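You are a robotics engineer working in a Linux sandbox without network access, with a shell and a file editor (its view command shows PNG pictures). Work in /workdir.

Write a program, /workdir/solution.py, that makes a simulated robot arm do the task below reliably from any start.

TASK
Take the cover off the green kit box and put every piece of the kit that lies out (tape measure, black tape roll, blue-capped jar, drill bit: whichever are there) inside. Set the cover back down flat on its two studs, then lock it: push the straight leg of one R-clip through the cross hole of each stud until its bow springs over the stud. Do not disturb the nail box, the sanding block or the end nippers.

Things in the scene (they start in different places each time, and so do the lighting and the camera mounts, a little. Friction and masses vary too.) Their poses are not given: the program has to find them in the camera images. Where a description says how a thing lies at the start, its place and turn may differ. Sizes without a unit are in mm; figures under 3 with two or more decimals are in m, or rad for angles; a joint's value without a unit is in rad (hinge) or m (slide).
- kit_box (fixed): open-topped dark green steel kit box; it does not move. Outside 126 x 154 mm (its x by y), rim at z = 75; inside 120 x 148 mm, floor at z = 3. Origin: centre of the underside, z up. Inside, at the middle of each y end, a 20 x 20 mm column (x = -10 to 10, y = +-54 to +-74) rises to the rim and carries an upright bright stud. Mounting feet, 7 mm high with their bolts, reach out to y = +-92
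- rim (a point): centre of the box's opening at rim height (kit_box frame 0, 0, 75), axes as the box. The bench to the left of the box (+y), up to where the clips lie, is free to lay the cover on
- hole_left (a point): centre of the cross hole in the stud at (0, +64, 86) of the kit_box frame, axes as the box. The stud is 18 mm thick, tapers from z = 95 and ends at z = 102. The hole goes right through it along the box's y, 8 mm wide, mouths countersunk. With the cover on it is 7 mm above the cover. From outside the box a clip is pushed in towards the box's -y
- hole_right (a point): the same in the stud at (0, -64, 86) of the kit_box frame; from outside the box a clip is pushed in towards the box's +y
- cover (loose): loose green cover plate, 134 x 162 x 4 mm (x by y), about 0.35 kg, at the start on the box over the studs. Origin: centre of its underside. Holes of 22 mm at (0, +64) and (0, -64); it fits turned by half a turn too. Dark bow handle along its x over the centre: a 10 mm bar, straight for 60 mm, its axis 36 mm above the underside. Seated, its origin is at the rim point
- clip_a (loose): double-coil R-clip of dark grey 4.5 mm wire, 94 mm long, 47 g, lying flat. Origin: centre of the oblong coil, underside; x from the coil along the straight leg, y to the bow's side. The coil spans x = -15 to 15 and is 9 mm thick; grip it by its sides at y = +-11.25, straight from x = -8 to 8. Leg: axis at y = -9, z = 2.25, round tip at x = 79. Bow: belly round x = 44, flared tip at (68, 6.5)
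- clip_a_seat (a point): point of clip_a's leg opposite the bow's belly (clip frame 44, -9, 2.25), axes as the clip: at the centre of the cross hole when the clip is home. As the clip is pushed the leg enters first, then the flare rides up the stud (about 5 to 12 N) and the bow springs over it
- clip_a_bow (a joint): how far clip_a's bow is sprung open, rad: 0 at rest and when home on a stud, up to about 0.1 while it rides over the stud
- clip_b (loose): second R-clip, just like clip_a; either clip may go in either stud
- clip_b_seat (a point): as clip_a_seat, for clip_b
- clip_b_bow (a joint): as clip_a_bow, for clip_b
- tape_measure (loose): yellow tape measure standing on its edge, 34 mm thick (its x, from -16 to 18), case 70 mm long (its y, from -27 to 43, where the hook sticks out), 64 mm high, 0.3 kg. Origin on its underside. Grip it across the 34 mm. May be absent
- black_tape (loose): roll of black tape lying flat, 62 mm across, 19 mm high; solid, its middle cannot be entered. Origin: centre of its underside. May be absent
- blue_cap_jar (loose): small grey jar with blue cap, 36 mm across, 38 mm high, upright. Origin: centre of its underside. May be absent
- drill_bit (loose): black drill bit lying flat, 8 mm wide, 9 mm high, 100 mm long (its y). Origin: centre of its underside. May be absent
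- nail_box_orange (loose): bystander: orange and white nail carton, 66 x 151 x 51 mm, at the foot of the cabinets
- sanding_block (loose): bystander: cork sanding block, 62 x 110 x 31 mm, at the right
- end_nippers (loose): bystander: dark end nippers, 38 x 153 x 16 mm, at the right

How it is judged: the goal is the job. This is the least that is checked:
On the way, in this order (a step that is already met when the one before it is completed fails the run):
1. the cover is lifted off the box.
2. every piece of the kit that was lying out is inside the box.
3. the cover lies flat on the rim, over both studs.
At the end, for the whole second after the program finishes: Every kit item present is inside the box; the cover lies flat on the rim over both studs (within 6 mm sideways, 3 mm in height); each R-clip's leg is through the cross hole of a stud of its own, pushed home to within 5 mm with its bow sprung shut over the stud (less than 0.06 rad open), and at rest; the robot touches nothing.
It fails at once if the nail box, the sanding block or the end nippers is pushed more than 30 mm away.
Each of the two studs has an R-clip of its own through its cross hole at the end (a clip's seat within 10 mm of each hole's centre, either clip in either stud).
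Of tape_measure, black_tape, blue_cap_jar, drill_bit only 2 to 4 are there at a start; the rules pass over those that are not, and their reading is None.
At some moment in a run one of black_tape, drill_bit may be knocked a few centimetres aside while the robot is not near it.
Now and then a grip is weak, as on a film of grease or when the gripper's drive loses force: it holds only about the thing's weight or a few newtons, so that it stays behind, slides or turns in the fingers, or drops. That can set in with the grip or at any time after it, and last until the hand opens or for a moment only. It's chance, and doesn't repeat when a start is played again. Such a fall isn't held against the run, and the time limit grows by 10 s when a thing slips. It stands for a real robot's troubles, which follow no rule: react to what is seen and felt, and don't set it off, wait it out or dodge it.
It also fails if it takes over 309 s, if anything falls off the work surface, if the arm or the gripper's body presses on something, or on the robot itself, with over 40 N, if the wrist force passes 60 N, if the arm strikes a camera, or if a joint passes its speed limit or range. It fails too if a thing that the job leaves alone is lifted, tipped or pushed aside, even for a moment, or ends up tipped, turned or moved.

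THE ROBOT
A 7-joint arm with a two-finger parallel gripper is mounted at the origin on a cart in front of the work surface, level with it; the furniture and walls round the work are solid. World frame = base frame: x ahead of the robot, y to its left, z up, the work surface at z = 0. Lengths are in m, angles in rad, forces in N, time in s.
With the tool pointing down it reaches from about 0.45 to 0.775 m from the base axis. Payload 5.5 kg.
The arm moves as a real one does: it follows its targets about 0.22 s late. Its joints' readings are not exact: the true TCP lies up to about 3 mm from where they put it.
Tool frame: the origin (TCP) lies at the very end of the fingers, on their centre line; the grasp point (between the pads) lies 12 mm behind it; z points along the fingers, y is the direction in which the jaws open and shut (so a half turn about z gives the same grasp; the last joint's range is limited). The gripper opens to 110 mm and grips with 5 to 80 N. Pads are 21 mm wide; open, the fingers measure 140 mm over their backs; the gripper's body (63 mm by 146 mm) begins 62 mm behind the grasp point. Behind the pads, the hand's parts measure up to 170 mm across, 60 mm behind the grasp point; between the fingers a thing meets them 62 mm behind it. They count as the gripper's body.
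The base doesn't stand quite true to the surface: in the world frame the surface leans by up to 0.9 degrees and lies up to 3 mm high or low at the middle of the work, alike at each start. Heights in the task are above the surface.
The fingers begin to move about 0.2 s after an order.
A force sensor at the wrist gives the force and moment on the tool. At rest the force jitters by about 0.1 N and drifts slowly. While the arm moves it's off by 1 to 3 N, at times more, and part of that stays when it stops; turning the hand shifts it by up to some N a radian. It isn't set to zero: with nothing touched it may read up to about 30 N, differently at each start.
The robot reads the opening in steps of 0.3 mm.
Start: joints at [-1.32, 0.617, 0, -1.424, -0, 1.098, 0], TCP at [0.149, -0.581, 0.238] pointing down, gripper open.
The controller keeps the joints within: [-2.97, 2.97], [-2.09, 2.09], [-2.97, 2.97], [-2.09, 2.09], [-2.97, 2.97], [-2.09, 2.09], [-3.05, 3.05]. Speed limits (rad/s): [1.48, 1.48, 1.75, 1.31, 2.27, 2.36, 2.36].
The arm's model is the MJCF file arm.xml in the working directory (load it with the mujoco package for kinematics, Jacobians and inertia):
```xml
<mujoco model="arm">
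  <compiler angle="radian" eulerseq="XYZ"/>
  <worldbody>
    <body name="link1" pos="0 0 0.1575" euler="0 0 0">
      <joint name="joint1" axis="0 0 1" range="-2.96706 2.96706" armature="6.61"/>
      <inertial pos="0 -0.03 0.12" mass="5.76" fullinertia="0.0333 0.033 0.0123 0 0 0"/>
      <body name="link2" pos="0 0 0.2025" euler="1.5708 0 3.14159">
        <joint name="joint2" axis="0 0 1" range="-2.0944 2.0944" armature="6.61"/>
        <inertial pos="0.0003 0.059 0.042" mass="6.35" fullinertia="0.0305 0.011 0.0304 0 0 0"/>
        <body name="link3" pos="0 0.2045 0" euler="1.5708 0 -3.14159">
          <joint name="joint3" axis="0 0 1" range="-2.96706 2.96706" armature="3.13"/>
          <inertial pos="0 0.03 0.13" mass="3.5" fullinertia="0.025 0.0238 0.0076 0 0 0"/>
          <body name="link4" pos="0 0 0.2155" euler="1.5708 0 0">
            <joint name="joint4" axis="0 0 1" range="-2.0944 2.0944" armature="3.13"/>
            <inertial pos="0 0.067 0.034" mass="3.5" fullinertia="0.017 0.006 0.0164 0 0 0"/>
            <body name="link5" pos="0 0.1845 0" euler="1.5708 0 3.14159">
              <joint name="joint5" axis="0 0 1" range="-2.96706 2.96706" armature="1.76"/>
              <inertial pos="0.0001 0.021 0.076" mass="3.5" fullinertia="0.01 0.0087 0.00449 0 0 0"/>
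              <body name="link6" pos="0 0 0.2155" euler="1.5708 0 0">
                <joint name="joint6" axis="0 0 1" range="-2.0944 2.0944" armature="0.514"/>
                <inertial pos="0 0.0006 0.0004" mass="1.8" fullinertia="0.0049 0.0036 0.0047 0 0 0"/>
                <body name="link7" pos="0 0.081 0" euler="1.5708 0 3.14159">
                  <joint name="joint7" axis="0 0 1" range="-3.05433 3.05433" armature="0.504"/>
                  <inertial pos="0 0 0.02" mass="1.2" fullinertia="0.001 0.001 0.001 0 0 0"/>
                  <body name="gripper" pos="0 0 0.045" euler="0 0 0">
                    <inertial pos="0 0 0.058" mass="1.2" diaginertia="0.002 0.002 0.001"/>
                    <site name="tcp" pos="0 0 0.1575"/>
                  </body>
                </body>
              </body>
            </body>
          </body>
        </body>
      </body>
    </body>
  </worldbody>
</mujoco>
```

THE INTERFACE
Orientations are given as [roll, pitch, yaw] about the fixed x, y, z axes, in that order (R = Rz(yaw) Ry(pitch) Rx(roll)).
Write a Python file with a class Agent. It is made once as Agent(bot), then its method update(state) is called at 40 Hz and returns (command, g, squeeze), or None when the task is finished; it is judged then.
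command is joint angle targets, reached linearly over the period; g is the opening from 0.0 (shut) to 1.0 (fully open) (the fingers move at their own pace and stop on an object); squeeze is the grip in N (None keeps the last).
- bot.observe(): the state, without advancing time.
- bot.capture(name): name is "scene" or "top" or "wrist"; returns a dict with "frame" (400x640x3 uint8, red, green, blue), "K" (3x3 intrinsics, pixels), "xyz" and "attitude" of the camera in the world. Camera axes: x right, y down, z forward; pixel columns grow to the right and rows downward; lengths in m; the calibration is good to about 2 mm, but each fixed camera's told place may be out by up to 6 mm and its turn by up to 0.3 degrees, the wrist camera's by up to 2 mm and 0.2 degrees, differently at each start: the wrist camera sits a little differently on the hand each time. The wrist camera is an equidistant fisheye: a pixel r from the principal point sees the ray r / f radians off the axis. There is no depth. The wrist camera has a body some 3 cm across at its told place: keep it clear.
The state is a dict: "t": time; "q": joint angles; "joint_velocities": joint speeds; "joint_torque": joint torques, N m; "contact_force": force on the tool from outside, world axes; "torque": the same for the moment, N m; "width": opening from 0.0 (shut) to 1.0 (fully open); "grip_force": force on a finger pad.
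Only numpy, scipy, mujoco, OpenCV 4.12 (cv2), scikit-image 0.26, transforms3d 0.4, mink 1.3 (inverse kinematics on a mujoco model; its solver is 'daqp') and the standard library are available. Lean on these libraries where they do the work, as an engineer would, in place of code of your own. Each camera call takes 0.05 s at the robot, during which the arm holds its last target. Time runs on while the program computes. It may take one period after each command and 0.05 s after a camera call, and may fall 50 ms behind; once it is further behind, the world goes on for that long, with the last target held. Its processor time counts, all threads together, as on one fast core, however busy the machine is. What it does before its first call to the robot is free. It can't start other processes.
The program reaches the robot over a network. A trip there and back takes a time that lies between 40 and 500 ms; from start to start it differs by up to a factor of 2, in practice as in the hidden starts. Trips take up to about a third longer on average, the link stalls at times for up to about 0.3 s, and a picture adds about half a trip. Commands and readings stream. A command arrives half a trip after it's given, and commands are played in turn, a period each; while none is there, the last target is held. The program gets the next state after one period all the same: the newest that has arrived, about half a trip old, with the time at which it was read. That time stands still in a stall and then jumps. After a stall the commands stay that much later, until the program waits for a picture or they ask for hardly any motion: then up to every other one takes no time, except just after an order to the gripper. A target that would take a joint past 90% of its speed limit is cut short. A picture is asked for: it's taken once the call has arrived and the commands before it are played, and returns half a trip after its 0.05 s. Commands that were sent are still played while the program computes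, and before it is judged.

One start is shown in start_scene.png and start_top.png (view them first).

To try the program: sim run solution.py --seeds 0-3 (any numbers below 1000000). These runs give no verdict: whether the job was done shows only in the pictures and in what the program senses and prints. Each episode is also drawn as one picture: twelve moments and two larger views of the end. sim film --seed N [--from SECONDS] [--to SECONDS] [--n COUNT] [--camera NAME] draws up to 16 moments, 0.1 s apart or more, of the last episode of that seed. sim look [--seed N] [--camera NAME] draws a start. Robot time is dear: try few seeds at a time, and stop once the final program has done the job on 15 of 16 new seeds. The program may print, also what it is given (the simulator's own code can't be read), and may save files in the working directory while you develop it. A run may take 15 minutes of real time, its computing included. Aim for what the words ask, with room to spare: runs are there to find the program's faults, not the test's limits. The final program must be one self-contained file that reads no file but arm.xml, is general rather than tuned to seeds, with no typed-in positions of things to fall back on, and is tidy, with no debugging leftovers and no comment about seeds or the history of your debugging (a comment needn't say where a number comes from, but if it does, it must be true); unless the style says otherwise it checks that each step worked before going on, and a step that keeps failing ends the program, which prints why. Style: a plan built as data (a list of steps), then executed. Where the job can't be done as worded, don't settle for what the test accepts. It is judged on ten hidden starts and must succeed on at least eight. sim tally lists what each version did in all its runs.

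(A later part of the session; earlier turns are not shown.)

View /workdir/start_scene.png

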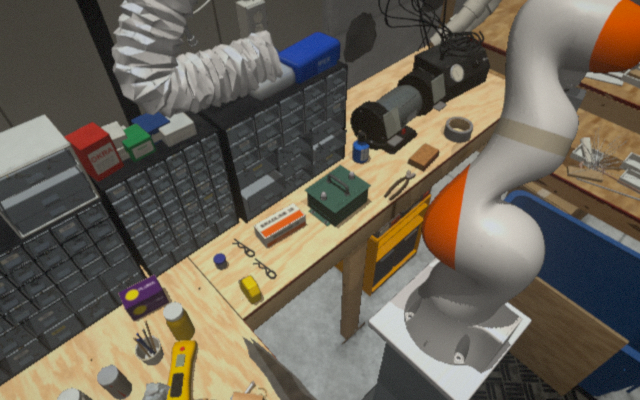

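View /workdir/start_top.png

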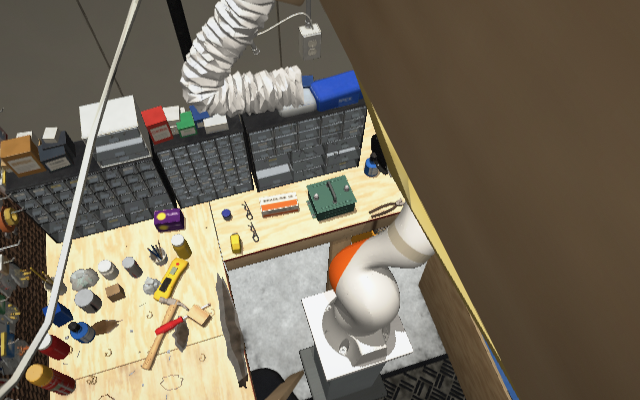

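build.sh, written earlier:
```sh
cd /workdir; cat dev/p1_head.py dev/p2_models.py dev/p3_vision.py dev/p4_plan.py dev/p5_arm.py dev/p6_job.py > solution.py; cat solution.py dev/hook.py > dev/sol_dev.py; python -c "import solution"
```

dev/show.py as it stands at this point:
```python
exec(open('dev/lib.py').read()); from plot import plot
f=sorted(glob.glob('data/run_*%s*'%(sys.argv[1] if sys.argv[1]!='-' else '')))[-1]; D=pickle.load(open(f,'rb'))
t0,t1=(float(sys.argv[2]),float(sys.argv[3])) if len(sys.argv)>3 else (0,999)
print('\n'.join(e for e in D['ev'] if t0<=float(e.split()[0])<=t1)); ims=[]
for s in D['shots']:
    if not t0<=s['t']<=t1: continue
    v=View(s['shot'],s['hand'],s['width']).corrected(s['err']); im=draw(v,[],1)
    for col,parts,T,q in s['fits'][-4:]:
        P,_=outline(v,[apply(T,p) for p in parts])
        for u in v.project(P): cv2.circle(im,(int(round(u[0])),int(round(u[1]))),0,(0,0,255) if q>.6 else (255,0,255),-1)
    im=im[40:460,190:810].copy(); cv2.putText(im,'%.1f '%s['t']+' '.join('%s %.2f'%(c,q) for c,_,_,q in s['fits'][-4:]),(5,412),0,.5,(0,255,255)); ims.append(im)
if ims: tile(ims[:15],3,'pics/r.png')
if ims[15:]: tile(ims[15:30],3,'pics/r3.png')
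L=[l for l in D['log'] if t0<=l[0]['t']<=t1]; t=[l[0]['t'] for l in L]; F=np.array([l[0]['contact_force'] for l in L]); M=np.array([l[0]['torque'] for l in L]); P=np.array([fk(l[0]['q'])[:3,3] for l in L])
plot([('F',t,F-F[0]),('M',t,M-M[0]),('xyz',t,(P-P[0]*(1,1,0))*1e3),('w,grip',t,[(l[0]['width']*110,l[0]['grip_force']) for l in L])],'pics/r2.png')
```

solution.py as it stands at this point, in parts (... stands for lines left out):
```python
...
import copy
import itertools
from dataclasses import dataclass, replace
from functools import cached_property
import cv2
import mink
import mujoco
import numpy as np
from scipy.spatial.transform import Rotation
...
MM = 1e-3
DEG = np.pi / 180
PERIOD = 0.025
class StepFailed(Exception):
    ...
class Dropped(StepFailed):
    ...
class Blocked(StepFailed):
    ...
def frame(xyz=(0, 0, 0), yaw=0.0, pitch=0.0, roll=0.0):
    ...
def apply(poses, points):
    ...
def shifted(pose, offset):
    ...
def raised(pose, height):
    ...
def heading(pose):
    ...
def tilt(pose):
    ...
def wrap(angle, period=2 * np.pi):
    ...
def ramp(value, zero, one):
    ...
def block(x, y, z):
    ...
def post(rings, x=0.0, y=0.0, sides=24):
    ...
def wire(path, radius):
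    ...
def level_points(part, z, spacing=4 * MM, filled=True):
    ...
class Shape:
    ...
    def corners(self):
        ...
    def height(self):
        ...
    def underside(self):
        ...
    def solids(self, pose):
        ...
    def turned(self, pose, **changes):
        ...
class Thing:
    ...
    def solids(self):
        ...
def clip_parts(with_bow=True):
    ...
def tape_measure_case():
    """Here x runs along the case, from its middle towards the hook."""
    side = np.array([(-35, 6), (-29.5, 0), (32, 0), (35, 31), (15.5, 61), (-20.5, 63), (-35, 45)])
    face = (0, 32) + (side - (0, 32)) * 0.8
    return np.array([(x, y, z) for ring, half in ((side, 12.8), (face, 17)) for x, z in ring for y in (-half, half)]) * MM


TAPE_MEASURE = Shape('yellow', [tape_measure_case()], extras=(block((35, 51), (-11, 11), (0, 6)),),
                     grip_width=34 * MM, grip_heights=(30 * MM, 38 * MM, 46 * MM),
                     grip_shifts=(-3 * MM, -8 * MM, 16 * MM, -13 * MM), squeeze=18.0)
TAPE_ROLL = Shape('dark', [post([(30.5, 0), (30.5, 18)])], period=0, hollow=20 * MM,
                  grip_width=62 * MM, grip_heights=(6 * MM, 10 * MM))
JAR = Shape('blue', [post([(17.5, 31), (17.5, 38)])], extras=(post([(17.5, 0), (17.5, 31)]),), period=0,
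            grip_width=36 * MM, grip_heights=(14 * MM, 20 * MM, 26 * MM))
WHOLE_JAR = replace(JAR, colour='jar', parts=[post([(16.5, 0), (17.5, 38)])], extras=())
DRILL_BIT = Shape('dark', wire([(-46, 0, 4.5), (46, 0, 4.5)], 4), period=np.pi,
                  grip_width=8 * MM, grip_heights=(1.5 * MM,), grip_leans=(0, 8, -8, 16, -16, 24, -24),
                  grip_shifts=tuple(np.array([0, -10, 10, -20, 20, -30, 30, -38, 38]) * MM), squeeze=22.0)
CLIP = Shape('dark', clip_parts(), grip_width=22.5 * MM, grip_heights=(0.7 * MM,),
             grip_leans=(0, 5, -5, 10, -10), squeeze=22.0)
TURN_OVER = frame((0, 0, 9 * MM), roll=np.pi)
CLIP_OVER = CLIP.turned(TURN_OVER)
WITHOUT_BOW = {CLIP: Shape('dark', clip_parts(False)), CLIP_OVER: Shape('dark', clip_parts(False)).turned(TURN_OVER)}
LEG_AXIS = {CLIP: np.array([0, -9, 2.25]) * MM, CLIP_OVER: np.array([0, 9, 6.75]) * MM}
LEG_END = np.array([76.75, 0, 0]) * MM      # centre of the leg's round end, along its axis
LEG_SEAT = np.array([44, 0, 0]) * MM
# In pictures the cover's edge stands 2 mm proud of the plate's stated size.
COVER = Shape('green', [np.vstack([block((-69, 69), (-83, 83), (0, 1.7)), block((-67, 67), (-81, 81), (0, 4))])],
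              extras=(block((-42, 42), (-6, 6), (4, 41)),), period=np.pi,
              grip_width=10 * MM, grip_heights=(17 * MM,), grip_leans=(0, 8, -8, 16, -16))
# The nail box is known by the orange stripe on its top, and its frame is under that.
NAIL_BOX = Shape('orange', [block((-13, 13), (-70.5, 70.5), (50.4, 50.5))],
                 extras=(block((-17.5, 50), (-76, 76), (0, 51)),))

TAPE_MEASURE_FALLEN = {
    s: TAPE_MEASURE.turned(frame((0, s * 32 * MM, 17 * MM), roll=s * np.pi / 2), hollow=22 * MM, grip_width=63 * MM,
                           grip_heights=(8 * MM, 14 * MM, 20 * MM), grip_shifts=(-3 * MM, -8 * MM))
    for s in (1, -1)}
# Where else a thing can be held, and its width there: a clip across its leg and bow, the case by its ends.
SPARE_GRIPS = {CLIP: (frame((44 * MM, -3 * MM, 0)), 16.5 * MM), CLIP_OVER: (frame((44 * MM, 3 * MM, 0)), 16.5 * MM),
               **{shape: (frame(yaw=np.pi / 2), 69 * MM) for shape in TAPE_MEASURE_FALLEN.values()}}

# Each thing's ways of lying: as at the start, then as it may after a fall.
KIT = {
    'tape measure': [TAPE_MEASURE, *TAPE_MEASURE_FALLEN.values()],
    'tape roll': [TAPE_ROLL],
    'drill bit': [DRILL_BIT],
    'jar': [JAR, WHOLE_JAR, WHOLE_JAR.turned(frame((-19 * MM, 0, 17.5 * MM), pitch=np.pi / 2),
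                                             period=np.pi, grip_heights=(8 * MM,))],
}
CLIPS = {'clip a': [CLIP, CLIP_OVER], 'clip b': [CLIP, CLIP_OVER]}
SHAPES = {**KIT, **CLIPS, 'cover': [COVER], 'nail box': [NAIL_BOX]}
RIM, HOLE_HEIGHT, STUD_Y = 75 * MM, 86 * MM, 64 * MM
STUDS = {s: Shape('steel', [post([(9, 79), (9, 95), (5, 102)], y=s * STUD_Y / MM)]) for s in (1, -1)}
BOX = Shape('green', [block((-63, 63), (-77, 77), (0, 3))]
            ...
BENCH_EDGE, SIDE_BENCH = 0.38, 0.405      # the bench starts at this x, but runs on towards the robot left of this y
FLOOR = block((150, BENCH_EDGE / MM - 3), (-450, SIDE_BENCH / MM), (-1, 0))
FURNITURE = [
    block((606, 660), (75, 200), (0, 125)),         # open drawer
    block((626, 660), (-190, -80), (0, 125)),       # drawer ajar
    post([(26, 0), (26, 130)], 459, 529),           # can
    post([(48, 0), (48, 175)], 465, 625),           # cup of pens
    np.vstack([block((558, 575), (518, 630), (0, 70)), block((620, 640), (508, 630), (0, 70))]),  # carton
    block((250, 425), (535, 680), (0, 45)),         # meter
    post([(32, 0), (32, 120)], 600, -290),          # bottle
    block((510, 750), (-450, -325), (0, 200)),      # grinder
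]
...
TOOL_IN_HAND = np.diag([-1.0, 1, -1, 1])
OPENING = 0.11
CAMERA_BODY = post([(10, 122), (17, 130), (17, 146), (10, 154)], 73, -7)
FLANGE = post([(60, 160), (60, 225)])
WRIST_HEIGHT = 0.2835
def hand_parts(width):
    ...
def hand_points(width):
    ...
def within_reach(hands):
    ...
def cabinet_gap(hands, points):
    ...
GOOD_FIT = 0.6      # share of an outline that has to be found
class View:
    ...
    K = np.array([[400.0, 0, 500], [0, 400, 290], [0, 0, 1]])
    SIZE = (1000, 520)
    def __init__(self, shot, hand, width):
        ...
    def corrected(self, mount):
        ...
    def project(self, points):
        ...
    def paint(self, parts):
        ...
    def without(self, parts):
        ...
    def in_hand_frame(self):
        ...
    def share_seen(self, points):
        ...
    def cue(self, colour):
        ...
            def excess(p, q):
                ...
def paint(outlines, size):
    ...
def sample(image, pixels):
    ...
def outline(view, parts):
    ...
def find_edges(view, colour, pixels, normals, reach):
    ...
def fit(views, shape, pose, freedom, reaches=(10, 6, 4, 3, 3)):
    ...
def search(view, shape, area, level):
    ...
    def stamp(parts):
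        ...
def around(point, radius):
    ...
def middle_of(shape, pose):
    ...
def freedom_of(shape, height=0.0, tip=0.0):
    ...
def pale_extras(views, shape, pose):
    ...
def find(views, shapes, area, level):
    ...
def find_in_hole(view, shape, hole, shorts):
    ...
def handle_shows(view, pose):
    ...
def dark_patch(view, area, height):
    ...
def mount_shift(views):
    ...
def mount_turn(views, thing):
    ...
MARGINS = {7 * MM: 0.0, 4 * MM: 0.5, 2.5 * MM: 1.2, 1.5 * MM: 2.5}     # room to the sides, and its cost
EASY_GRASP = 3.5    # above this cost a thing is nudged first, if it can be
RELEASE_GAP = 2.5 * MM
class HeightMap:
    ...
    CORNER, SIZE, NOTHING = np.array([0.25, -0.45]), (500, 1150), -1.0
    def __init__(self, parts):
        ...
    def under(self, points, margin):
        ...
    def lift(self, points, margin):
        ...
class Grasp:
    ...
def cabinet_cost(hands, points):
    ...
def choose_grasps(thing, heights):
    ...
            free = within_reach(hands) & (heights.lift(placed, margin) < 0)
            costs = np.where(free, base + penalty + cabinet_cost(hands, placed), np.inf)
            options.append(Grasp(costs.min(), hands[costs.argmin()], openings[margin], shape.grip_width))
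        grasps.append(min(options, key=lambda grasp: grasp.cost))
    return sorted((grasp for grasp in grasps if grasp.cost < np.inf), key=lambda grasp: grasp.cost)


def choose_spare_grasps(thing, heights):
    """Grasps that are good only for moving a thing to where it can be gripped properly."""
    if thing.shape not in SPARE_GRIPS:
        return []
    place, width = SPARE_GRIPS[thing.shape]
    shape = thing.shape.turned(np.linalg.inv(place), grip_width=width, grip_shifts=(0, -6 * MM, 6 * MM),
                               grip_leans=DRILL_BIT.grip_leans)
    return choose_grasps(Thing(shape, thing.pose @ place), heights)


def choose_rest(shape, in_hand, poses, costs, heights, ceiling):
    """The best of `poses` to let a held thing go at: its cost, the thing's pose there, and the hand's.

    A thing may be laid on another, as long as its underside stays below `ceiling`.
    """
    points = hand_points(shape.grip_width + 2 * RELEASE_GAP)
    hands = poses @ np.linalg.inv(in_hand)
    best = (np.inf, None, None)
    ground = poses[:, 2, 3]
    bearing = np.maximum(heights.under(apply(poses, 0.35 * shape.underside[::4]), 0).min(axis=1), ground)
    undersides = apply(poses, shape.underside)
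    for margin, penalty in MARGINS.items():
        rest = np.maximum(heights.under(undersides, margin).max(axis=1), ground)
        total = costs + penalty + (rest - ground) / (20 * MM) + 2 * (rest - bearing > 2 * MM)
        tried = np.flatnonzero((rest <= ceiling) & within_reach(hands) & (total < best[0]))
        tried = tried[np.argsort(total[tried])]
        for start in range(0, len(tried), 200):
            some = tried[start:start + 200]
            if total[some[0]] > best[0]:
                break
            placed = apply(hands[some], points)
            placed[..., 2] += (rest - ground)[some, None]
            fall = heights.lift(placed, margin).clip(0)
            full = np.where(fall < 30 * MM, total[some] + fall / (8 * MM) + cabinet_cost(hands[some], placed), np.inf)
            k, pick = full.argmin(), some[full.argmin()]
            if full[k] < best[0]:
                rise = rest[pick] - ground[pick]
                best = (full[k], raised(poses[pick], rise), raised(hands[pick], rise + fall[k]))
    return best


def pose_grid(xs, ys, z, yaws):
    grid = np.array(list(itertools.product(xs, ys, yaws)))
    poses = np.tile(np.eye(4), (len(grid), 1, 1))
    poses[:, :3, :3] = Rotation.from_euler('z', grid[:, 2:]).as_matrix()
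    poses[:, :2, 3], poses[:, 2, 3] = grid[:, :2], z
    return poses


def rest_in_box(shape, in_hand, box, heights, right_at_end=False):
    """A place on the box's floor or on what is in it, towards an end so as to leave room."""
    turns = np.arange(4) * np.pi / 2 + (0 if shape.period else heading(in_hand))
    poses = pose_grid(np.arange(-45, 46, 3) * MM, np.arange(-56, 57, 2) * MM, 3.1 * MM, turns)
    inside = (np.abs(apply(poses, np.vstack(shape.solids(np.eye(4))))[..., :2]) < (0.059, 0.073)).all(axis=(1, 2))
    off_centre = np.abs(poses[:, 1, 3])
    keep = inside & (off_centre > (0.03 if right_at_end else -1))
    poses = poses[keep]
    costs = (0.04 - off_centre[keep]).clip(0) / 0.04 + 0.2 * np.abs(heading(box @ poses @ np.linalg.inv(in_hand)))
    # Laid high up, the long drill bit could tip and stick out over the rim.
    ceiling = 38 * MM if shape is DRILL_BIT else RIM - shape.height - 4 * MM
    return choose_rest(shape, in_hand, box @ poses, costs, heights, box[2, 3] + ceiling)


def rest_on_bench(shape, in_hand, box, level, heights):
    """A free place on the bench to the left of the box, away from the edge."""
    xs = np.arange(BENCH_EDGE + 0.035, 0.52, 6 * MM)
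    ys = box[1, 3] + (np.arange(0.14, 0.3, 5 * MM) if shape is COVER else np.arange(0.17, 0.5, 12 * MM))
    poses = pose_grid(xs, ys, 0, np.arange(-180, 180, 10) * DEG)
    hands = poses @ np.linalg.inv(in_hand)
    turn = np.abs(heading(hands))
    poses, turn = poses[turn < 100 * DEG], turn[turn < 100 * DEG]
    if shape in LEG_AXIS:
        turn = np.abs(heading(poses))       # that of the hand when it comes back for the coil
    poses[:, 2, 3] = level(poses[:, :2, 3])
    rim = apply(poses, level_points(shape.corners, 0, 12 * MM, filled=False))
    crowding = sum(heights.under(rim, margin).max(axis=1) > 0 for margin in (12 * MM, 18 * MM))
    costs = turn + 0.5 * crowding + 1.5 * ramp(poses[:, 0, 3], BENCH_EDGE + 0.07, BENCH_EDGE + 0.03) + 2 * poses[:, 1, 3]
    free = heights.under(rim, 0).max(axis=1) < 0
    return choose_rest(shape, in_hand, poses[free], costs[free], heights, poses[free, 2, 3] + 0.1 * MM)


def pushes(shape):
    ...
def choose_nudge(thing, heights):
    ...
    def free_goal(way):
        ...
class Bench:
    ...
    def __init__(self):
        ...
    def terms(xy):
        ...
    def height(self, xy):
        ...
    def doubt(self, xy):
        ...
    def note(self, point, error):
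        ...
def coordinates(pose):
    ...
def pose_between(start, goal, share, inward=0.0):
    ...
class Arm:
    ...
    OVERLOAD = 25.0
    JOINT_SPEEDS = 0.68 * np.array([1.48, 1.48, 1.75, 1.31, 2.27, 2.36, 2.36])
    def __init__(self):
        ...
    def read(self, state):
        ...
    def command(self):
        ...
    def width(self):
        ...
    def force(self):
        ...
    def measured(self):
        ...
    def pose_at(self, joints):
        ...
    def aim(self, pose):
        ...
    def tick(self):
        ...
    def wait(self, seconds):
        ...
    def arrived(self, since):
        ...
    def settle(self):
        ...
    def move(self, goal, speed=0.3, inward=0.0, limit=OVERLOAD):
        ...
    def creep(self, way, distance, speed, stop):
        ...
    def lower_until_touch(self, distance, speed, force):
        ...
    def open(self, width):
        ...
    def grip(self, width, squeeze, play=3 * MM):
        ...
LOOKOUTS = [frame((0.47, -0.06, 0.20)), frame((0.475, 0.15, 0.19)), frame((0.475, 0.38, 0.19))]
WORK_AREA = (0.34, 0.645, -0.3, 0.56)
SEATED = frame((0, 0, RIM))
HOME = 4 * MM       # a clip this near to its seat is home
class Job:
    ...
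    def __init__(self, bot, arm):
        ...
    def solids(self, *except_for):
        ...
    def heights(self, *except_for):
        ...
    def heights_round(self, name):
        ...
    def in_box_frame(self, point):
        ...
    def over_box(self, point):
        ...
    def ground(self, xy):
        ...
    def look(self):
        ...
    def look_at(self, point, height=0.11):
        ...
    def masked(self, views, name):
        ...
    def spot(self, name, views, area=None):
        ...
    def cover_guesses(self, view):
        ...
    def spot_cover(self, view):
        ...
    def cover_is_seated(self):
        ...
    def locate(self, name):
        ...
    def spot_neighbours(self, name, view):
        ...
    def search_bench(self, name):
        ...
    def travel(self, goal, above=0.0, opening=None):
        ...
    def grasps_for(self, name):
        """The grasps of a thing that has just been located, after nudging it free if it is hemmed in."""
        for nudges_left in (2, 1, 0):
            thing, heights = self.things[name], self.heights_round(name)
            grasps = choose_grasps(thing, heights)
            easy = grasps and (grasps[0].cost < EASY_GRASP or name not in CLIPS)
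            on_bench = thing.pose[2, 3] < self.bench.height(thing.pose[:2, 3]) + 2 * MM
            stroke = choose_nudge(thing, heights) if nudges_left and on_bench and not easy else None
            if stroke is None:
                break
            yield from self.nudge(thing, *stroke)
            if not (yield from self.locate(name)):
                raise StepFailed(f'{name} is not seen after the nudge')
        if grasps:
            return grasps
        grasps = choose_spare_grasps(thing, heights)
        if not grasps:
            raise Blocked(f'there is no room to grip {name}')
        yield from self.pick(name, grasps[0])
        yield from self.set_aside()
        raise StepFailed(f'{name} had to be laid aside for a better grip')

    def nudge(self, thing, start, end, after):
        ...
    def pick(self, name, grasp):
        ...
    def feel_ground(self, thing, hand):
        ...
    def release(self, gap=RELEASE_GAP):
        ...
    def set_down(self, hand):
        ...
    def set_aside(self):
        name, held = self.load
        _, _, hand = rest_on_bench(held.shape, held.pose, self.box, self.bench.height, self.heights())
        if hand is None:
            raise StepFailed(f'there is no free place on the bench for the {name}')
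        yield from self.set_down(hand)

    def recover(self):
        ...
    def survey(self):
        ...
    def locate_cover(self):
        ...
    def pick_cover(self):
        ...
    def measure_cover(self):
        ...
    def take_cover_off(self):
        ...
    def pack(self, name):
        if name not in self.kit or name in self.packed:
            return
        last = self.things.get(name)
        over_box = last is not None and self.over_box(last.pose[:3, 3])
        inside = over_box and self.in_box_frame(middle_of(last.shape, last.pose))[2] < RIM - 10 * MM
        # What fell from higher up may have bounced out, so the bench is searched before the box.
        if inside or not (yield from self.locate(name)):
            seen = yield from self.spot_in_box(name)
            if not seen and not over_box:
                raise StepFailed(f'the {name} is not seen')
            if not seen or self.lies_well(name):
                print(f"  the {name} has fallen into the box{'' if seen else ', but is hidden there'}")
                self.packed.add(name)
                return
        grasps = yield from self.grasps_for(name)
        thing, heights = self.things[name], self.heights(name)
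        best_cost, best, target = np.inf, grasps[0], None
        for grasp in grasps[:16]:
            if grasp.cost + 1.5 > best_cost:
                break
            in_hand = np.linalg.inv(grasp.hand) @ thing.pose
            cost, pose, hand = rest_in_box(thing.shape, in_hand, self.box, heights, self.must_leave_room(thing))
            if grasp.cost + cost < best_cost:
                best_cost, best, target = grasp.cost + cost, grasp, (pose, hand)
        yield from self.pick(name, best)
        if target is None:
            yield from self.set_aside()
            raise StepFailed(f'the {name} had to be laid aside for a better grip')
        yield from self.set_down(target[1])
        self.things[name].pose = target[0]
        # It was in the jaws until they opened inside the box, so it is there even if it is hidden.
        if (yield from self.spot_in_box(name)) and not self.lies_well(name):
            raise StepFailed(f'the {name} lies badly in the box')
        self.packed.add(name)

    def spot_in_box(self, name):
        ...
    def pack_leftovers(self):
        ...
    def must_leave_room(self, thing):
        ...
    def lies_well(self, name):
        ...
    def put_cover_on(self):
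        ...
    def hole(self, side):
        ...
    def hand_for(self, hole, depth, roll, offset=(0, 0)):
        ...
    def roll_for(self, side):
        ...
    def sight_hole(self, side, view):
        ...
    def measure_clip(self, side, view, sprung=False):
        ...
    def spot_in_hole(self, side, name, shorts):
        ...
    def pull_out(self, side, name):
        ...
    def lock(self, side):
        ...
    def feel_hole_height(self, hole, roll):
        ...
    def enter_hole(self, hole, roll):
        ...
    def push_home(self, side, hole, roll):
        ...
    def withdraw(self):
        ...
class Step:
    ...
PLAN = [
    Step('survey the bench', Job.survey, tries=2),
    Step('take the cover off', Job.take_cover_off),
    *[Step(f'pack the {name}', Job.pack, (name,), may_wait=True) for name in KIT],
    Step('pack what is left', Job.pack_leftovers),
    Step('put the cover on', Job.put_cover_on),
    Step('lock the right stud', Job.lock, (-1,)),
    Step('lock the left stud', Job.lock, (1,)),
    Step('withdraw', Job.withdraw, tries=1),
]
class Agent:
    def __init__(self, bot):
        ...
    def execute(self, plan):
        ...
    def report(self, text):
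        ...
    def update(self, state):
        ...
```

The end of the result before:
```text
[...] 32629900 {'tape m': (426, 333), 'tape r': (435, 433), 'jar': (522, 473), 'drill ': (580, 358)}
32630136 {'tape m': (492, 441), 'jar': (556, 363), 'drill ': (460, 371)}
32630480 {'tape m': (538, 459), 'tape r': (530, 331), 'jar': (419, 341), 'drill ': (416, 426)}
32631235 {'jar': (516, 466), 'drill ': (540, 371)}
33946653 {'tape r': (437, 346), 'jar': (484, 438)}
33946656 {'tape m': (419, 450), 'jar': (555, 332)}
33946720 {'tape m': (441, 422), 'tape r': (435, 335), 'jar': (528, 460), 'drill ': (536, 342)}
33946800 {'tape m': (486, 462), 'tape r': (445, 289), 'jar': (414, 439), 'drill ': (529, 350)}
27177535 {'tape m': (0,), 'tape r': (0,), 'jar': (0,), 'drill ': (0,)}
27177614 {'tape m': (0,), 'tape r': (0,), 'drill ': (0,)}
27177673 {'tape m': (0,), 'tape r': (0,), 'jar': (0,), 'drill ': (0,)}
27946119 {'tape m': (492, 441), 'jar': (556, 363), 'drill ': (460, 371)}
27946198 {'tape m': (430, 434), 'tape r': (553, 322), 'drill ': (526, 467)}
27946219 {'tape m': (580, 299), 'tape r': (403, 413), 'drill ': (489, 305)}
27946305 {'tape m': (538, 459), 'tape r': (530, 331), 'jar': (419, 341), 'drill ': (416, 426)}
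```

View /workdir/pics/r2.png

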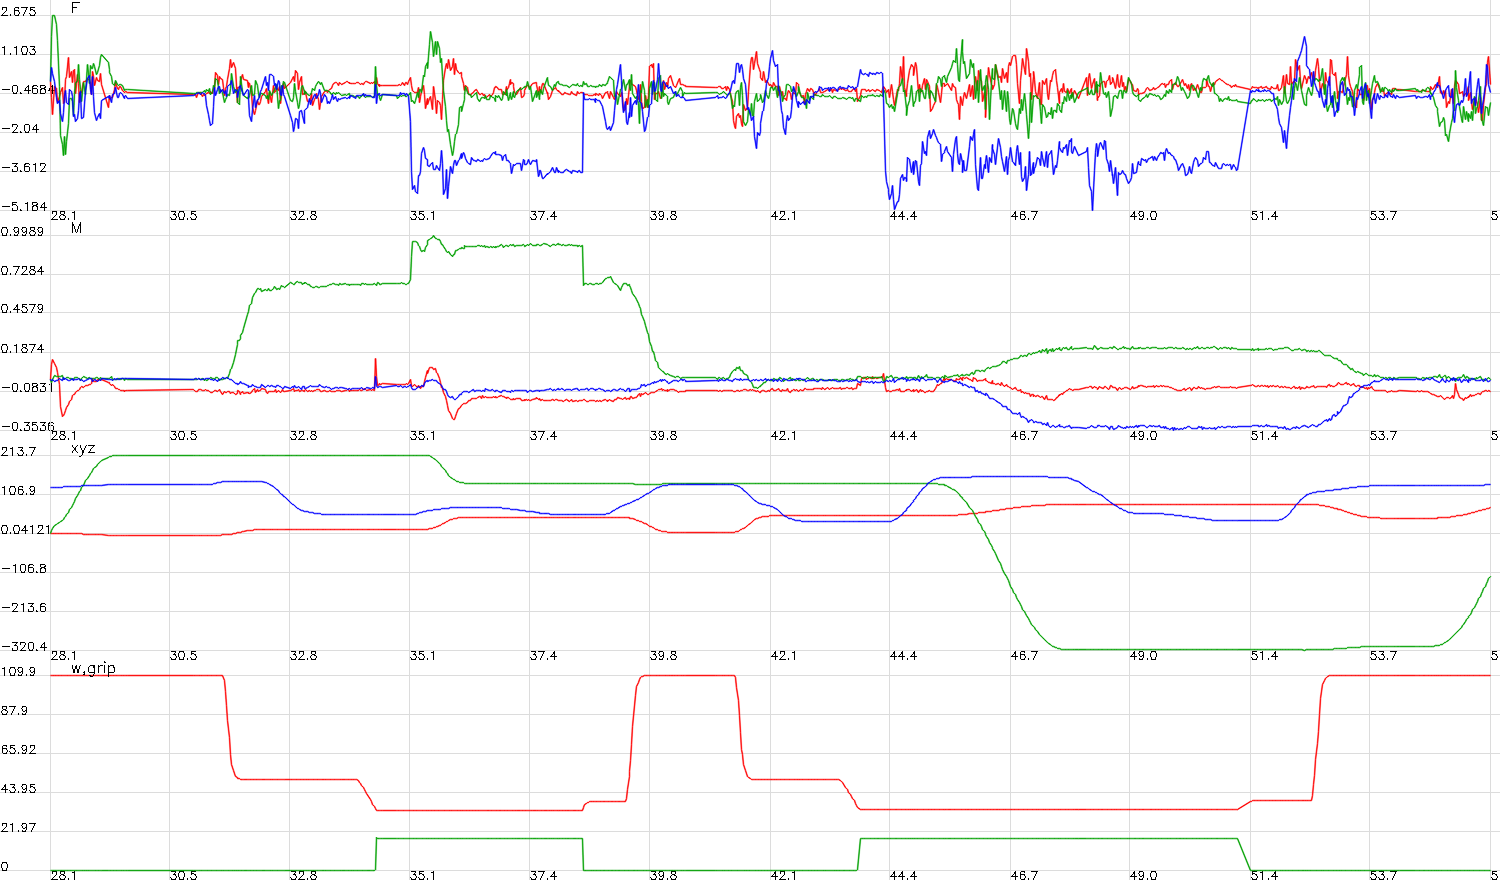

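```bash
cd /workdir && python dev/show.py 33946656 76 92; python - <<'E'
exec(open('dev/lib.py').read())
D=pickle.load(open('data/run_33946656.pkl','rb')); L=D['log']; F0=None
for l in L[::2]:
    if 88.3<l[0]['t']<90.4:
        F=np.array(l[0]['contact_force']); F0=F if F0 is None else F0
        print('%.2f'%l[0]['t'],(F-F0).round(1),np.round(l[0]['torque'],2),'z %.1f cmd %.1f w %.1f'%(fk(l[0]['q'])[2,3]*1e3,l[1][2,3]*1e3,l[0]['width']*110))
E
cat dev/dry.py | head -30
```

```text
78.6 pick cover cost 0.0 [456.8 125.   17.9] yaw -0.0 rp [0. 0.] open 27
81.9   at z 17.9 width 9.9 bench [-0.2 -1.5  1.4]
85.4 in hand [  0.1   0.4 -16.5] yaw -0.4 rp [-0.   0.5]
89.3 release cover [-0.1 -0.  78.4] yaw -0.0 rp [-0.  0.]
88.35 [0. 0. 0.] [-0.06 -0.09  0.21] z 108.1 cmd 100.9 w 9.9
88.42 [0.1 0.1 0.1] [-0.05 -0.09  0.18] z 107.0 cmd 100.2 w 9.9
88.43 [ 0.   0.1 -0.1] [-0.06 -0.08  0.18] z 106.9 cmd 99.4 w 9.9
88.48 [-0.  -0.3 -0.1] [-0.06 -0.09  0.18] z 106.2 cmd 98.7 w 9.9
88.56 [-0.5 -0.  -0. ] [-0.06 -0.09  0.2 ] z 105.1 cmd 97.9 w 9.9
88.62 [-0.4  0.2  0.2] [-0.05 -0.1   0.19] z 104.2 cmd 97.2 w 9.9
88.64 [-0.3 -0.1 -0.1] [-0.06 -0.1   0.2 ] z 103.9 cmd 96.4 w 9.9
88.68 [-0.5 -0.2  0. ] [-0.06 -0.09  0.19] z 103.3 cmd 95.7 w 9.9
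88.79 [-0.2 -0.  -0.4] [-0.07 -0.08  0.2 ] z 101.6 cmd 94.9 w 9.9
88.84 [-0.2 -0.2 -0.2] [-0.06 -0.09  0.18] z 100.9 cmd 94.2 w 9.9
88.88 [-0.2 -0.  -0.3] [-0.07 -0.08  0.19] z 100.4 cmd 93.4 w 9.9
88.92 [-0.3  0.1 -0.4] [-0.06 -0.08  0.2 ] z 99.6 cmd 92.7 w 9.9
88.99 [-0.1  0.1 -0.2] [-0.06 -0.09  0.2 ] z 98.6 cmd 92.0 w 9.9
89.04 [-0.6  0.  -0.2] [-0.06 -0.1   0.2 ] z 97.9 cmd 92.0 w 9.9
89.08 [-0.2  0.1  0.1] [-0.07 -0.09  0.2 ] z 97.4 cmd 92.0 w 9.9
89.11 [-0.2  0.3  0.1] [-0.06 -0.09  0.2 ] z 96.9 cmd 92.0 w 9.9
89.17 [-0.2  0.6 -0. ] [-0.07 -0.09  0.21] z 96.0 cmd 92.0 w 9.9
89.22 [-0.2  0.2 -0.1] [-0.07 -0.09  0.21] z 95.3 cmd 92.0 w 9.9
89.28 [-0.9  0.4 10.3] [-0.06  0.07  0.22] z 94.4 cmd 94.4 w 9.9
89.33 [-5.4  0.8 33. ] [0.03 0.85 0.22] z 94.1 cmd 94.4 w 9.9
89.37 [-5.6  0.8 32.8] [0.01 0.87 0.21] z 93.8 cmd 94.4 w 9.9
89.39 [-5.5  0.7 32.7] [-0.02  0.83  0.21] z 93.6 cmd 94.4 w 9.9
89.49 [-5.   0.5 33. ] [-0.05  0.72  0.21] z 93.1 cmd 94.4 w 9.9
89.53 [-4.9  0.3 32.8] [-0.04  0.71  0.2 ] z 93.0 cmd 94.4 w 9.9
89.58 [-4.5  0.1 31.5] [-0.06  0.64  0.2 ] z 92.9 cmd 94.4 w 9.9
89.63 [-0.2 -0.1  0.4] [-0.09 -0.12  0.2 ] z 93.1 cmd 94.4 w 9.9
89.67 [-0.7 -0.2 -0.4] [-0.06 -0.07  0.19] z 93.2 cmd 94.4 w 9.9
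89.72 [-0.4 -0.2  2.8] [-0.06 -0.09  0.19] z 93.6 cmd 94.4 w 14.4
89.78 [-0.2 -0.2  2.9] [-0.06 -0.09  0.19] z 93.9 cmd 94.4 w 19.2
89.83 [-0.1  0.2  2.8] [-0.07 -0.1   0.2 ] z 94.1 cmd 94.8 w 21.1
89.88 [-0.1  0.2  2.7] [-0.07 -0.09  0.2 ] z 94.2 cmd 97.8 w 21.4
89.92 [-0.1  0.2  2.8] [-0.08 -0.09  0.2 ] z 94.3 cmd 103.2 w 21.7
89.94 [-0.   0.2  2.6] [-0.08 -0.09  0.2 ] z 94.3 cmd 110.3 w 21.7
89.98 [-0.2  0.1  2.7] [-0.08 -0.1   0.2 ] z 94.3 cmd 117.7 w 21.7
90.09 [-0.1  0.2  2.7] [-0.07 -0.1   0.2 ] z 94.4 cmd 124.3 w 22.0
90.14 [-0.2  0.2  2.5] [-0.08 -0.1   0.2 ] z 94.4 cmd 129.0 w 22.0
90.18 [-0.3  0.3  2.1] [-0.07 -0.1   0.19] z 94.6 cmd 131.0 w 22.0
90.24 [-0.  -0.4  1.3] [-0.07 -0.07  0.19] z 95.8 cmd 131.3 w 22.0
90.29 [-0.5  0.2  1.2] [-0.08 -0.08  0.2 ] z 98.2 cmd 133.7 w 22.0
90.33 [-0.4  0.1  1.9] [-0.06 -0.11  0.21] z 101.4 cmd 138.3 w 22.0
90.38 [-0.8  0.1  3. ] [-0.07 -0.11  0.2 ] z 106.3 cmd 144.8 w 22.0
# survey + planning on saved pictures, no robot
import sys,glob,pickle,time; sys.path.insert(0,'.')
from solution import *
import solution as S
np.set_printoptions(suppress=True)
def fmt(T): return '%s yaw %.1f rp %s'%((T[:3,3]*1e3).round(1),heading(T)/DEG,(Rotation.from_matrix(T[:3,:3]).as_euler('xyz')[:2]/DEG).round(1))
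def job_from(shots):
    arm=Arm(); J=Job(None,arm); it=iter(shots)
    def look():
        c,h,w=next(it); return View(c,h,w).corrected(J.mount); yield
    J.look=look; J.travel=lambda *a:iter(())
    list(J.survey()); return J
if __name__=='__main__':
  for f in sorted(glob.glob('data/p[12]_*')):
    R={c['name']:c for c in pickle.load(open(f,'rb'))[0]}; A=Arm(); t=time.process_time()
    J=job_from([(R[n],A.pose_at(R[n]['st']['q']),.11) for n in('box','mid','items')]); print('--- box',fmt(J.box),'mount',fmt(J.mount),J.bench.plane.round(4),round(time.process_time()-t,1))
    cov=J.things.pop('cover'); cost,P,h=rest_on_bench(COVER,frame((0,0,-.022)),J.box,J.bench.height,J.heights()); print('park',round(cost,2),fmt(P)); J.things['cover']=Thing(COVER,P)
    for n in list(KIT)+list(CLIPS):
        if n not in J.things: continue
        if n=='clip a': J.things['cover']=cov
        t=time.process_time(); h=J.heights(n); o=J.things[n]; G=choose_grasps(o,h)
        if n in KIT:
            best=(np.inf,)
            for g in G[:16]:
                if g.cost+1.5>best[0]: break
                c,P,hd=rest_in_box(o.shape,np.linalg.inv(g.hand)@o.pose,J.box,h)
                if c+g.cost<best[0]: best=(c+g.cost,g,P,hd)
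            if len(best)==1: print(n,'NONE',len(G)); continue
            c,g,P,hd=best; fall=(hd@np.linalg.inv(g.hand)@o.pose)[2,3]-P[2,3]; o.pose=P
            print('  ',n,round(g.cost,2),fmt(g.hand),'->',round(c-g.cost,2),fmt(np.linalg.inv(J.box)@P),'fall %.1f'%(fall*1e3),round(time.process_time()-t,2))
```

```bash
cd /workdir && python dev/show.py 33946656 82 160 | grep -v "in hand \[ 0\|pick"; python dev/show.py 33946656 82 92 >/dev/null; for t in 33946720 33946653 32630480; do python dev/show.py $t 0 300 | grep "release cover\|touch"; done;  python dev/show.py 33946656 81 92 >/dev/null
```

View /workdir/pics/r2.png

```text
85.4 in hand [  0.1   0.4 -16.5] yaw -0.4 rp [-0.   0.5]
89.3 release cover [-0.1 -0.  78.4] yaw -0.0 rp [-0.  0.]
102.3   at z 1.2 width 22.3 bench [-0.1 -3.4  1.8]
103.4 in hand [-0.   0.1 -0.7] yaw 0.0 rp [0. 0.]
113.8 touch -0.80 roll -0
121.3 in hand [-0.   0.9 -0.7] yaw -0.0 rp [0. 0.]
125.6 release clip a [  -9.9 -107.    83. ] yaw 90.0 rp [0. 0.]
139.2   at z 0.6 width 22.3 bench [-0.3 -6.1  1.3]
149.4 touch -0.17 roll 3
156.8 in hand [-0.1  0.8 -0.7] yaw -0.0 rp [ 0. -0.]
23.6 release cover [-54.  166.6   1.5] yaw -70.2 rp [-0. -0.]
116.6 release cover [ 0.  0. 76.] yaw -0.0 rp [-0.  0.]
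139.1 touch -0.55 roll -0
172.1 touch -0.72 roll 0
24.1 release cover [-74.  192.5   1.4] yaw 14.7 rp [-0.  0.]
78.5 release cover [ 0.  0. 76.] yaw -0.0 rp [0. 0.]
101.8 touch -0.83 roll -0
134.5 touch -0.53 roll 0
24.4 release cover [-81.3 191.3   1.9] yaw 13.5 rp [-0.  0.]
120.2 release cover [ 0. -0. 76.] yaw 0.0 rp [0. 0.]
142.3 touch -0.47 roll -0
195.5 touch -0.53 roll 0
```

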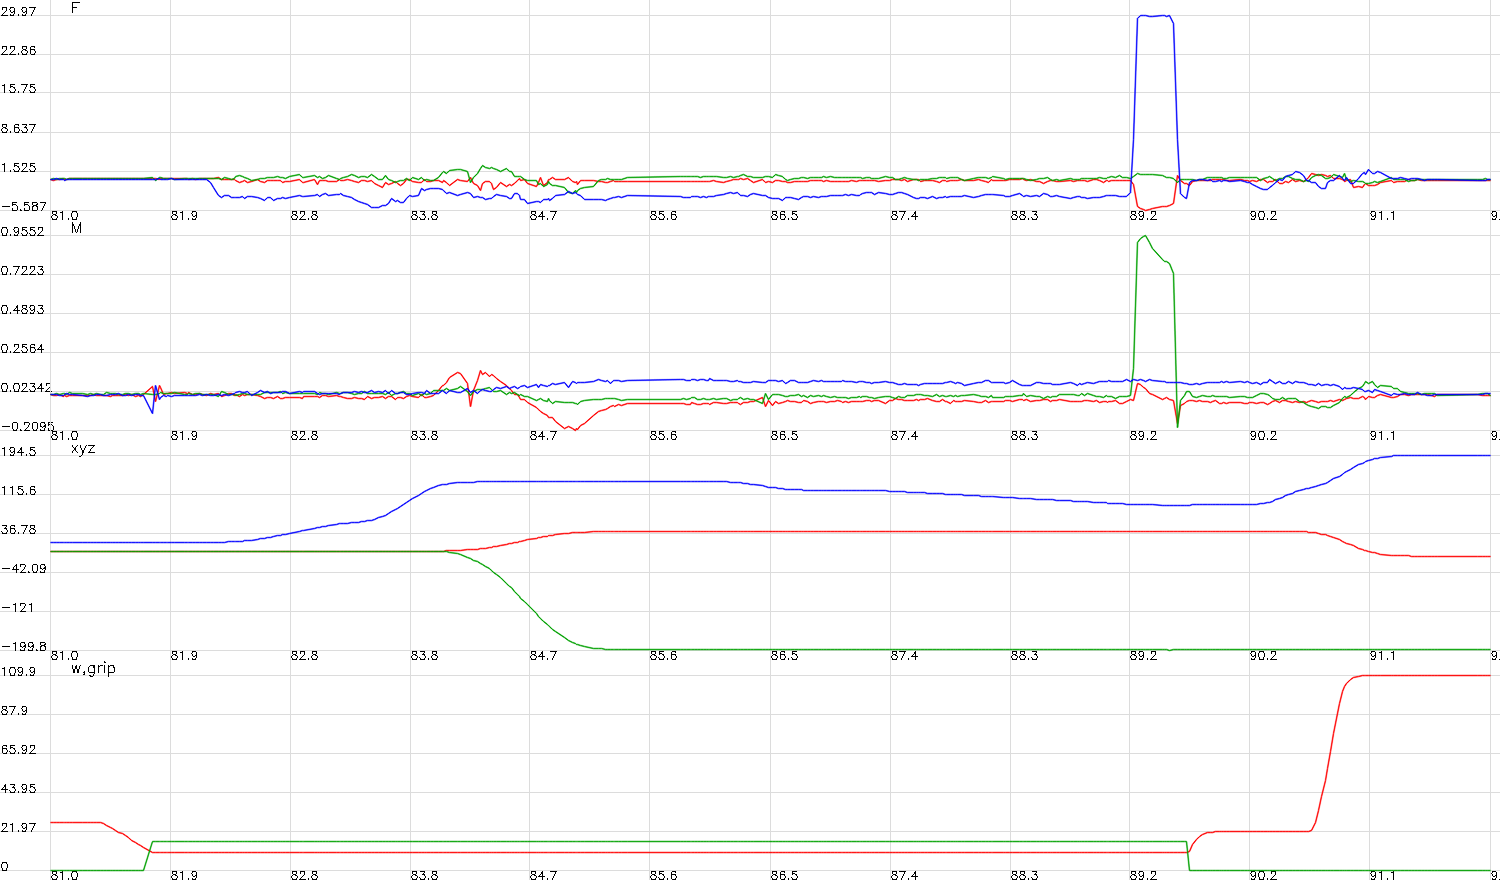

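```bash
cd /workdir && python - <<'E'
exec(open('dev/ed.py').read())
cut(M,"# Where else a thing can be held","# Each thing's ways of lying",'''# Where else a thing can be held, its width there and the finger tips' heights:
# a clip across its leg and bow, the tape measure by its ends.
SPARE_GRIPS = {
    CLIP: (frame((44 * MM, -3 * MM, 0)), 16.5 * MM, CLIP.grip_heights),
    CLIP_OVER: (frame((44 * MM, 3 * MM, 0)), 16.5 * MM, CLIP.grip_heights),
    **{shape: (frame(yaw=np.pi / 2), 69 * MM, (18 * MM, 14 * MM))
       for shape in (TAPE_MEASURE, *TAPE_MEASURE_FALLEN.values())},
}

''')
cut(P,"def choose_spare_grasps","def choose_rest(",'''def choose_spare_grasps(thing, heights):
    """Grasps by a thing's spare grip, which cost more than the usual ones."""
    if thing.shape not in SPARE_GRIPS:
        return []
    place, width, tips = SPARE_GRIPS[thing.shape]
    shape = thing.shape.turned(np.linalg.inv(place), grip_width=width, grip_heights=tips,
                               grip_shifts=(0, -6 * MM, 6 * MM), grip_leans=DRILL_BIT.grip_leans)
    return [replace(grasp, cost=grasp.cost + 1.5) for grasp in choose_grasps(Thing(shape, thing.pose @ place), heights)]


''')
sub(P,"def choose_rest(shape, in_hand, poses,","def choose_rest(held, width, poses,")
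sub(P,"""    points = hand_points(shape.grip_width + 2 * RELEASE_GAP)
    hands = poses @ np.linalg.inv(in_hand)
    best""","""    shape, points = held.shape, hand_points(width + 2 * RELEASE_GAP)
    hands = poses @ np.linalg.inv(held.pose)
    best""")
sub(P,"def rest_in_box(shape, in_hand, box,","def rest_in_box(held, width, box,")
sub(P,"""so as to leave room.\"\"\"
""","""so as to leave room.\"\"\"
    shape, in_hand = held.shape, held.pose
""")
sub(P,"choose_rest(shape, in_hand, box @ poses","choose_rest(held, width, box @ poses")
sub(P,"def rest_on_bench(shape, in_hand, box,","def rest_on_bench(held, width, box,")
sub(P,"""away from the edge.\"\"\"
""","""away from the edge.\"\"\"
    shape, in_hand = held.shape, held.pose
""")
sub(P,"choose_rest(shape, in_hand, poses[free]","choose_rest(held, width, poses[free]")
sub(J,"rest_on_bench(held.shape, held.pose, self.box","rest_on_bench(held, self.arm.width, self.box")
sub(J,"""            in_hand = np.linalg.inv(grasp.hand) @ thing.pose
            cost, pose, hand = rest_in_box(thing.shape, in_hand, self.box""","""            held = Thing(thing.shape, np.linalg.inv(grasp.hand) @ thing.pose)
            cost, pose, hand = rest_in_box(held, grasp.width, self.box""")
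sub(J,"""            grasps = choose_grasps(thing, heights)
            easy""","""            grasps = choose_grasps(thing, heights)
            if name in KIT and not (grasps and grasps[0].cost < 1.5):
                grasps = sorted(grasps + choose_spare_grasps(thing, heights), key=lambda grasp: grasp.cost)
            easy""")
E
sh dev/build.sh
cat > dev/mc2.py <<'E'
# the real job code on made-up layouts, with perfect sight and a kinematic arm
import sys,time; sys.path.insert(0,'.')
from solution import *
import solution as S
np.set_printoptions(suppress=True)
def fmt(T): return '%s yaw %.0f tilt %.0f'%((T[:3,3]*1e3).round(),heading(T)/DEG,tilt(T)/DEG)
def free(t,others,m): return HeightMap(FURNITURE+others).lift(apply(t.pose,t.shape.underside*(1,1,0)),m)<0
class KArm(Arm):
    t=0
    def tick(self):
        self.t+=PERIOD; self.state=dict(t=self.t,q=self.joints,width=self.state['width'],contact_force=np.zeros(3)); yield
    def settle(self): self.t+=.6; return; yield
    def creep(self,way,d,speed,stop):
        self.t+=d/speed+.4
        s=self.pose
        for k in range(1,5): self.aim(shifted(s,d*k/4*np.asarray(way)))
        yield from self.tick(); return None
    def open(self,w): self.least_width=None; self.opening=min(w,OPENING); self.state['width']=self.opening/OPENING; return; yield
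    def grip(self,w,*a): self.t+=1; self.opening=0; self.state['width']=w/OPENING; self.least_width=0; return; yield
class KJob(Job):
    def look(self): self.arm.t+=.9; return None; yield
    def spot(self,name,*a): return name in self.things
    def spot_cover(self,v): return True
    def spot_neighbours(self,*a): pass
    def measure_cover(self): return; yield
    def measure_clip(self,*a,**k): return 0
    def sight_hole(self,side,v): return self.hole(side)
    def feel_hole_height(self,h,r): self.arm.t+=4; return h; yield
    def feel_ground(self,t,h): self.arm.t+=3; yield from self.arm.move(h,.1)
    def spot_in_box(self,n): yield from self.look_at(self.box[:3,3],.13); return True
    def lies_well(self,n): return True
    def nudge(self,t,*a): NOTES.append('nudge'); yield from Job.nudge(self,t,*a)
    def pick(self,n,g):
        if g.width!=self.things[n].shape.grip_width: NOTES.append('spare '+n)
        yield from Job.pick(self,n,g)
    def spot_in_hole(self,*a):
        self.masked=None
        try: yield from Job.spot_in_hole(self,*a)
        except AttributeError: pass
        return 0.
S.print=lambda *a:None
for it in range(int(sys.argv[1]),int(sys.argv[2])):
    rng=np.random.default_rng(it); U=rng.uniform; NOTES=[]
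    arm=KArm(); arm.read(dict(t=0,q=[-1.32,.617,0,-1.424,0,1.098,0],width=1,contact_force=np.zeros(3)))
    J=KJob(None,arm)
    for p in LOOKOUTS: list(J.travel(p))
    J.box=frame((U(.46,.535),U(-.095,-.033),0),U(-22,3)*DEG); T=J.things
    T['nail box']=Thing(NAIL_BOX,frame((U(.548,.586),U(.105,.17),0),U(-3,10)*DEG)); T['cover']=Thing(COVER,J.box@SEATED)
    def put(n,sh,f,m):
        for k in range(300):
            t=Thing(sh,f())
            if free(t,J.solids(),m): T[n]=t; return
    put('clip a',CLIP,lambda:frame((U(.405,.445),U(.21,.33),0),U(-14,18)*DEG),.012); put('clip b',CLIP,lambda:frame((U(.47,.556),U(.225,.32),0),U(-14,26)*DEG),.01)
    for n in KIT:
        if U()<.8: put(n,KIT[n][0],lambda:frame((U(.40,.59),U(.29,.48) if U()<.6 else U(.43,.48),0),U(-22,22)*DEG),.012)
    k=rng.choice(['tape roll','drill bit'])
    if k in T:
        a=U(0,6.28)
        for s in range(int(U(10,35))):
            t=Thing(T[k].shape,shifted(T[k].pose,(.002*np.cos(a),.002*np.sin(a),0)))
            if not free(t,J.solids(k),0.) or t.pose[0,3]<.395 or apply(t.pose,t.shape.underside)[:,0].max()>.65: break
            T[k]=t
    J.kit=set(KIT)&set(T); start={n:fmt(t.pose) for n,t in T.items()}
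    if 'clip b' not in T or 'clip a' not in T: continue
    ag=Agent.__new__(Agent); ag.arm,ag.job=arm,J; cur=['']
    def rep(x):
        if x.startswith('  f'): NOTES.append(cur[0]+':'+x[9:])
        elif x.startswith('stop'): NOTES.append(x.upper()+' | box '+fmt(J.box)+' | '+str([v for k,v in start.items() if k in x or ('lock' in x and 'clip' in k)]))
        else: cur[0]=x
    ag.report=rep
    for _ in ag.execute([s for s in PLAN if s.action not in (Job.survey,Job.pack_leftovers)]): pass
    print(it,'%.0fs'%arm.t,list(dict.fromkeys(NOTES)) or '',flush=True)
E
for i in 0 1 2 3; do OMP_NUM_THREADS=1 OPENBLAS_NUM_THREADS=1 timeout 1500 python dev/mc2.py $((i*40)) $((i*40+40)) > data/mc$i.txt 2>&1 & done; wait; cat data/mc?.txt | wc -l; cat data/mc?.txt | grep "\[\|Error\|line"
```

```text
160
1 66s ['pack the drill bit: there is no free path', "STOPPED: COULD NOT PACK THE DRILL BIT | box [498. -36.   0.] yaw -18 tilt 0 | ['[586. 466.   0.] yaw 2 tilt 0']"]
10 76s ['pack the drill bit: there is no room to grip drill bit', "STOPPED: COULD NOT PACK THE DRILL BIT | box [532. -82.   0.] yaw -1 tilt 0 | ['[589. 322.   0.] yaw -10 tilt 0']"]
11 167s ['spare tape measure']
13 154s ['spare tape measure']
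16 178s ['nudge']
21 142s ['nudge']
23 160s ['pack the drill bit: there is no free path']
29 131s ['pack the drill bit: the drill bit had to be laid aside for a better grip']
33 167s ['spare tape measure']
34 172s ['spare tape measure']
37 168s ['spare tape measure']
38 177s ['pack the drill bit: there is no free path']
40 166s ['spare tape measure']
41 155s ['spare tape measure']
46 172s ['spare tape measure']
48 184s ['nudge']
55 135s ['spare tape measure']
64 152s ['lock the left stud: the stud is too near the cabinets', "STOPPED: COULD NOT LOCK THE LEFT STUD | box [531. -63.   0.] yaw -20 tilt 0 | ['[444. 285.   0.] yaw -9 tilt 0', '[538. 304.   0.] yaw -13 tilt 0']"]
65 147s ['nudge']
66 181s ['lock the left stud: the stud is too near the cabinets', "STOPPED: COULD NOT LOCK THE LEFT STUD | box [529. -52.   0.] yaw -20 tilt 0 | ['[409. 263.   0.] yaw 1 tilt 0', '[548. 300.   0.] yaw 7 tilt 0']"]
75 161s ['pack the drill bit: the drill bit had to be laid aside for a better grip']
77 166s ['spare tape measure']
82 169s ['spare tape measure']
83 152s ['spare tape measure']
84 153s ['spare tape measure']
89 188s ['pack the drill bit: there is no free path', 'nudge']
98 177s ['spare tape measure', 'lock the left stud: the stud is too near the cabinets', "STOPPED: COULD NOT LOCK THE LEFT STUD | box [531. -42.   0.] yaw -20 tilt 0 | ['[416. 215.   0.] yaw -5 tilt 0', '[504. 240.   0.] yaw -13 tilt 0']"]
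103 151s ['spare tape measure']
104 160s ['nudge']
105 167s ['spare tape measure']
106 60s ['pack the drill bit: there is no room to grip drill bit', "STOPPED: COULD NOT PACK THE DRILL BIT | box [534. -92.   0.] yaw -19 tilt 0 | ['[513. 299.   0.] yaw -4 tilt 0']"]
107 154s ['spare tape measure']
110 140s ['spare tape measure']
111 169s ['spare tape measure']
118 137s ['spare tape measure']
120 170s ['spare tape measure']
124 161s ['nudge']
125 153s ['spare tape measure']
130 163s ['nudge']
134 44s ['pack the drill bit: there is no room to grip drill bit', "STOPPED: COULD NOT PACK THE DRILL BIT | box [533. -64.   0.] yaw -8 tilt 0 | ['[589. 467.   0.] yaw -22 tilt 0']"]
135 152s ['spare tape measure']
138 137s ['spare tape measure']
141 163s ['pack the drill bit: there is no free path']
143 180s ['pack the drill bit: there is no free path']
146 170s ['spare tape measure']
147 77s ['pack the tape roll: there is no room to grip tape roll', "STOPPED: COULD NOT PACK THE TAPE ROLL | box [534. -47.   0.] yaw -6 tilt 0 | ['[513. 507.   0.] yaw 22 tilt 0']"]
151 73s ['spare tape measure', 'pack the drill bit: there is no free path', "STOPPED: COULD NOT PACK THE DRILL BIT | box [497. -73.   0.] yaw -4 tilt 0 | ['[579. 327.   0.] yaw -7 tilt 0']"]
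155 158s ['pack the drill bit: there is no free path']
```

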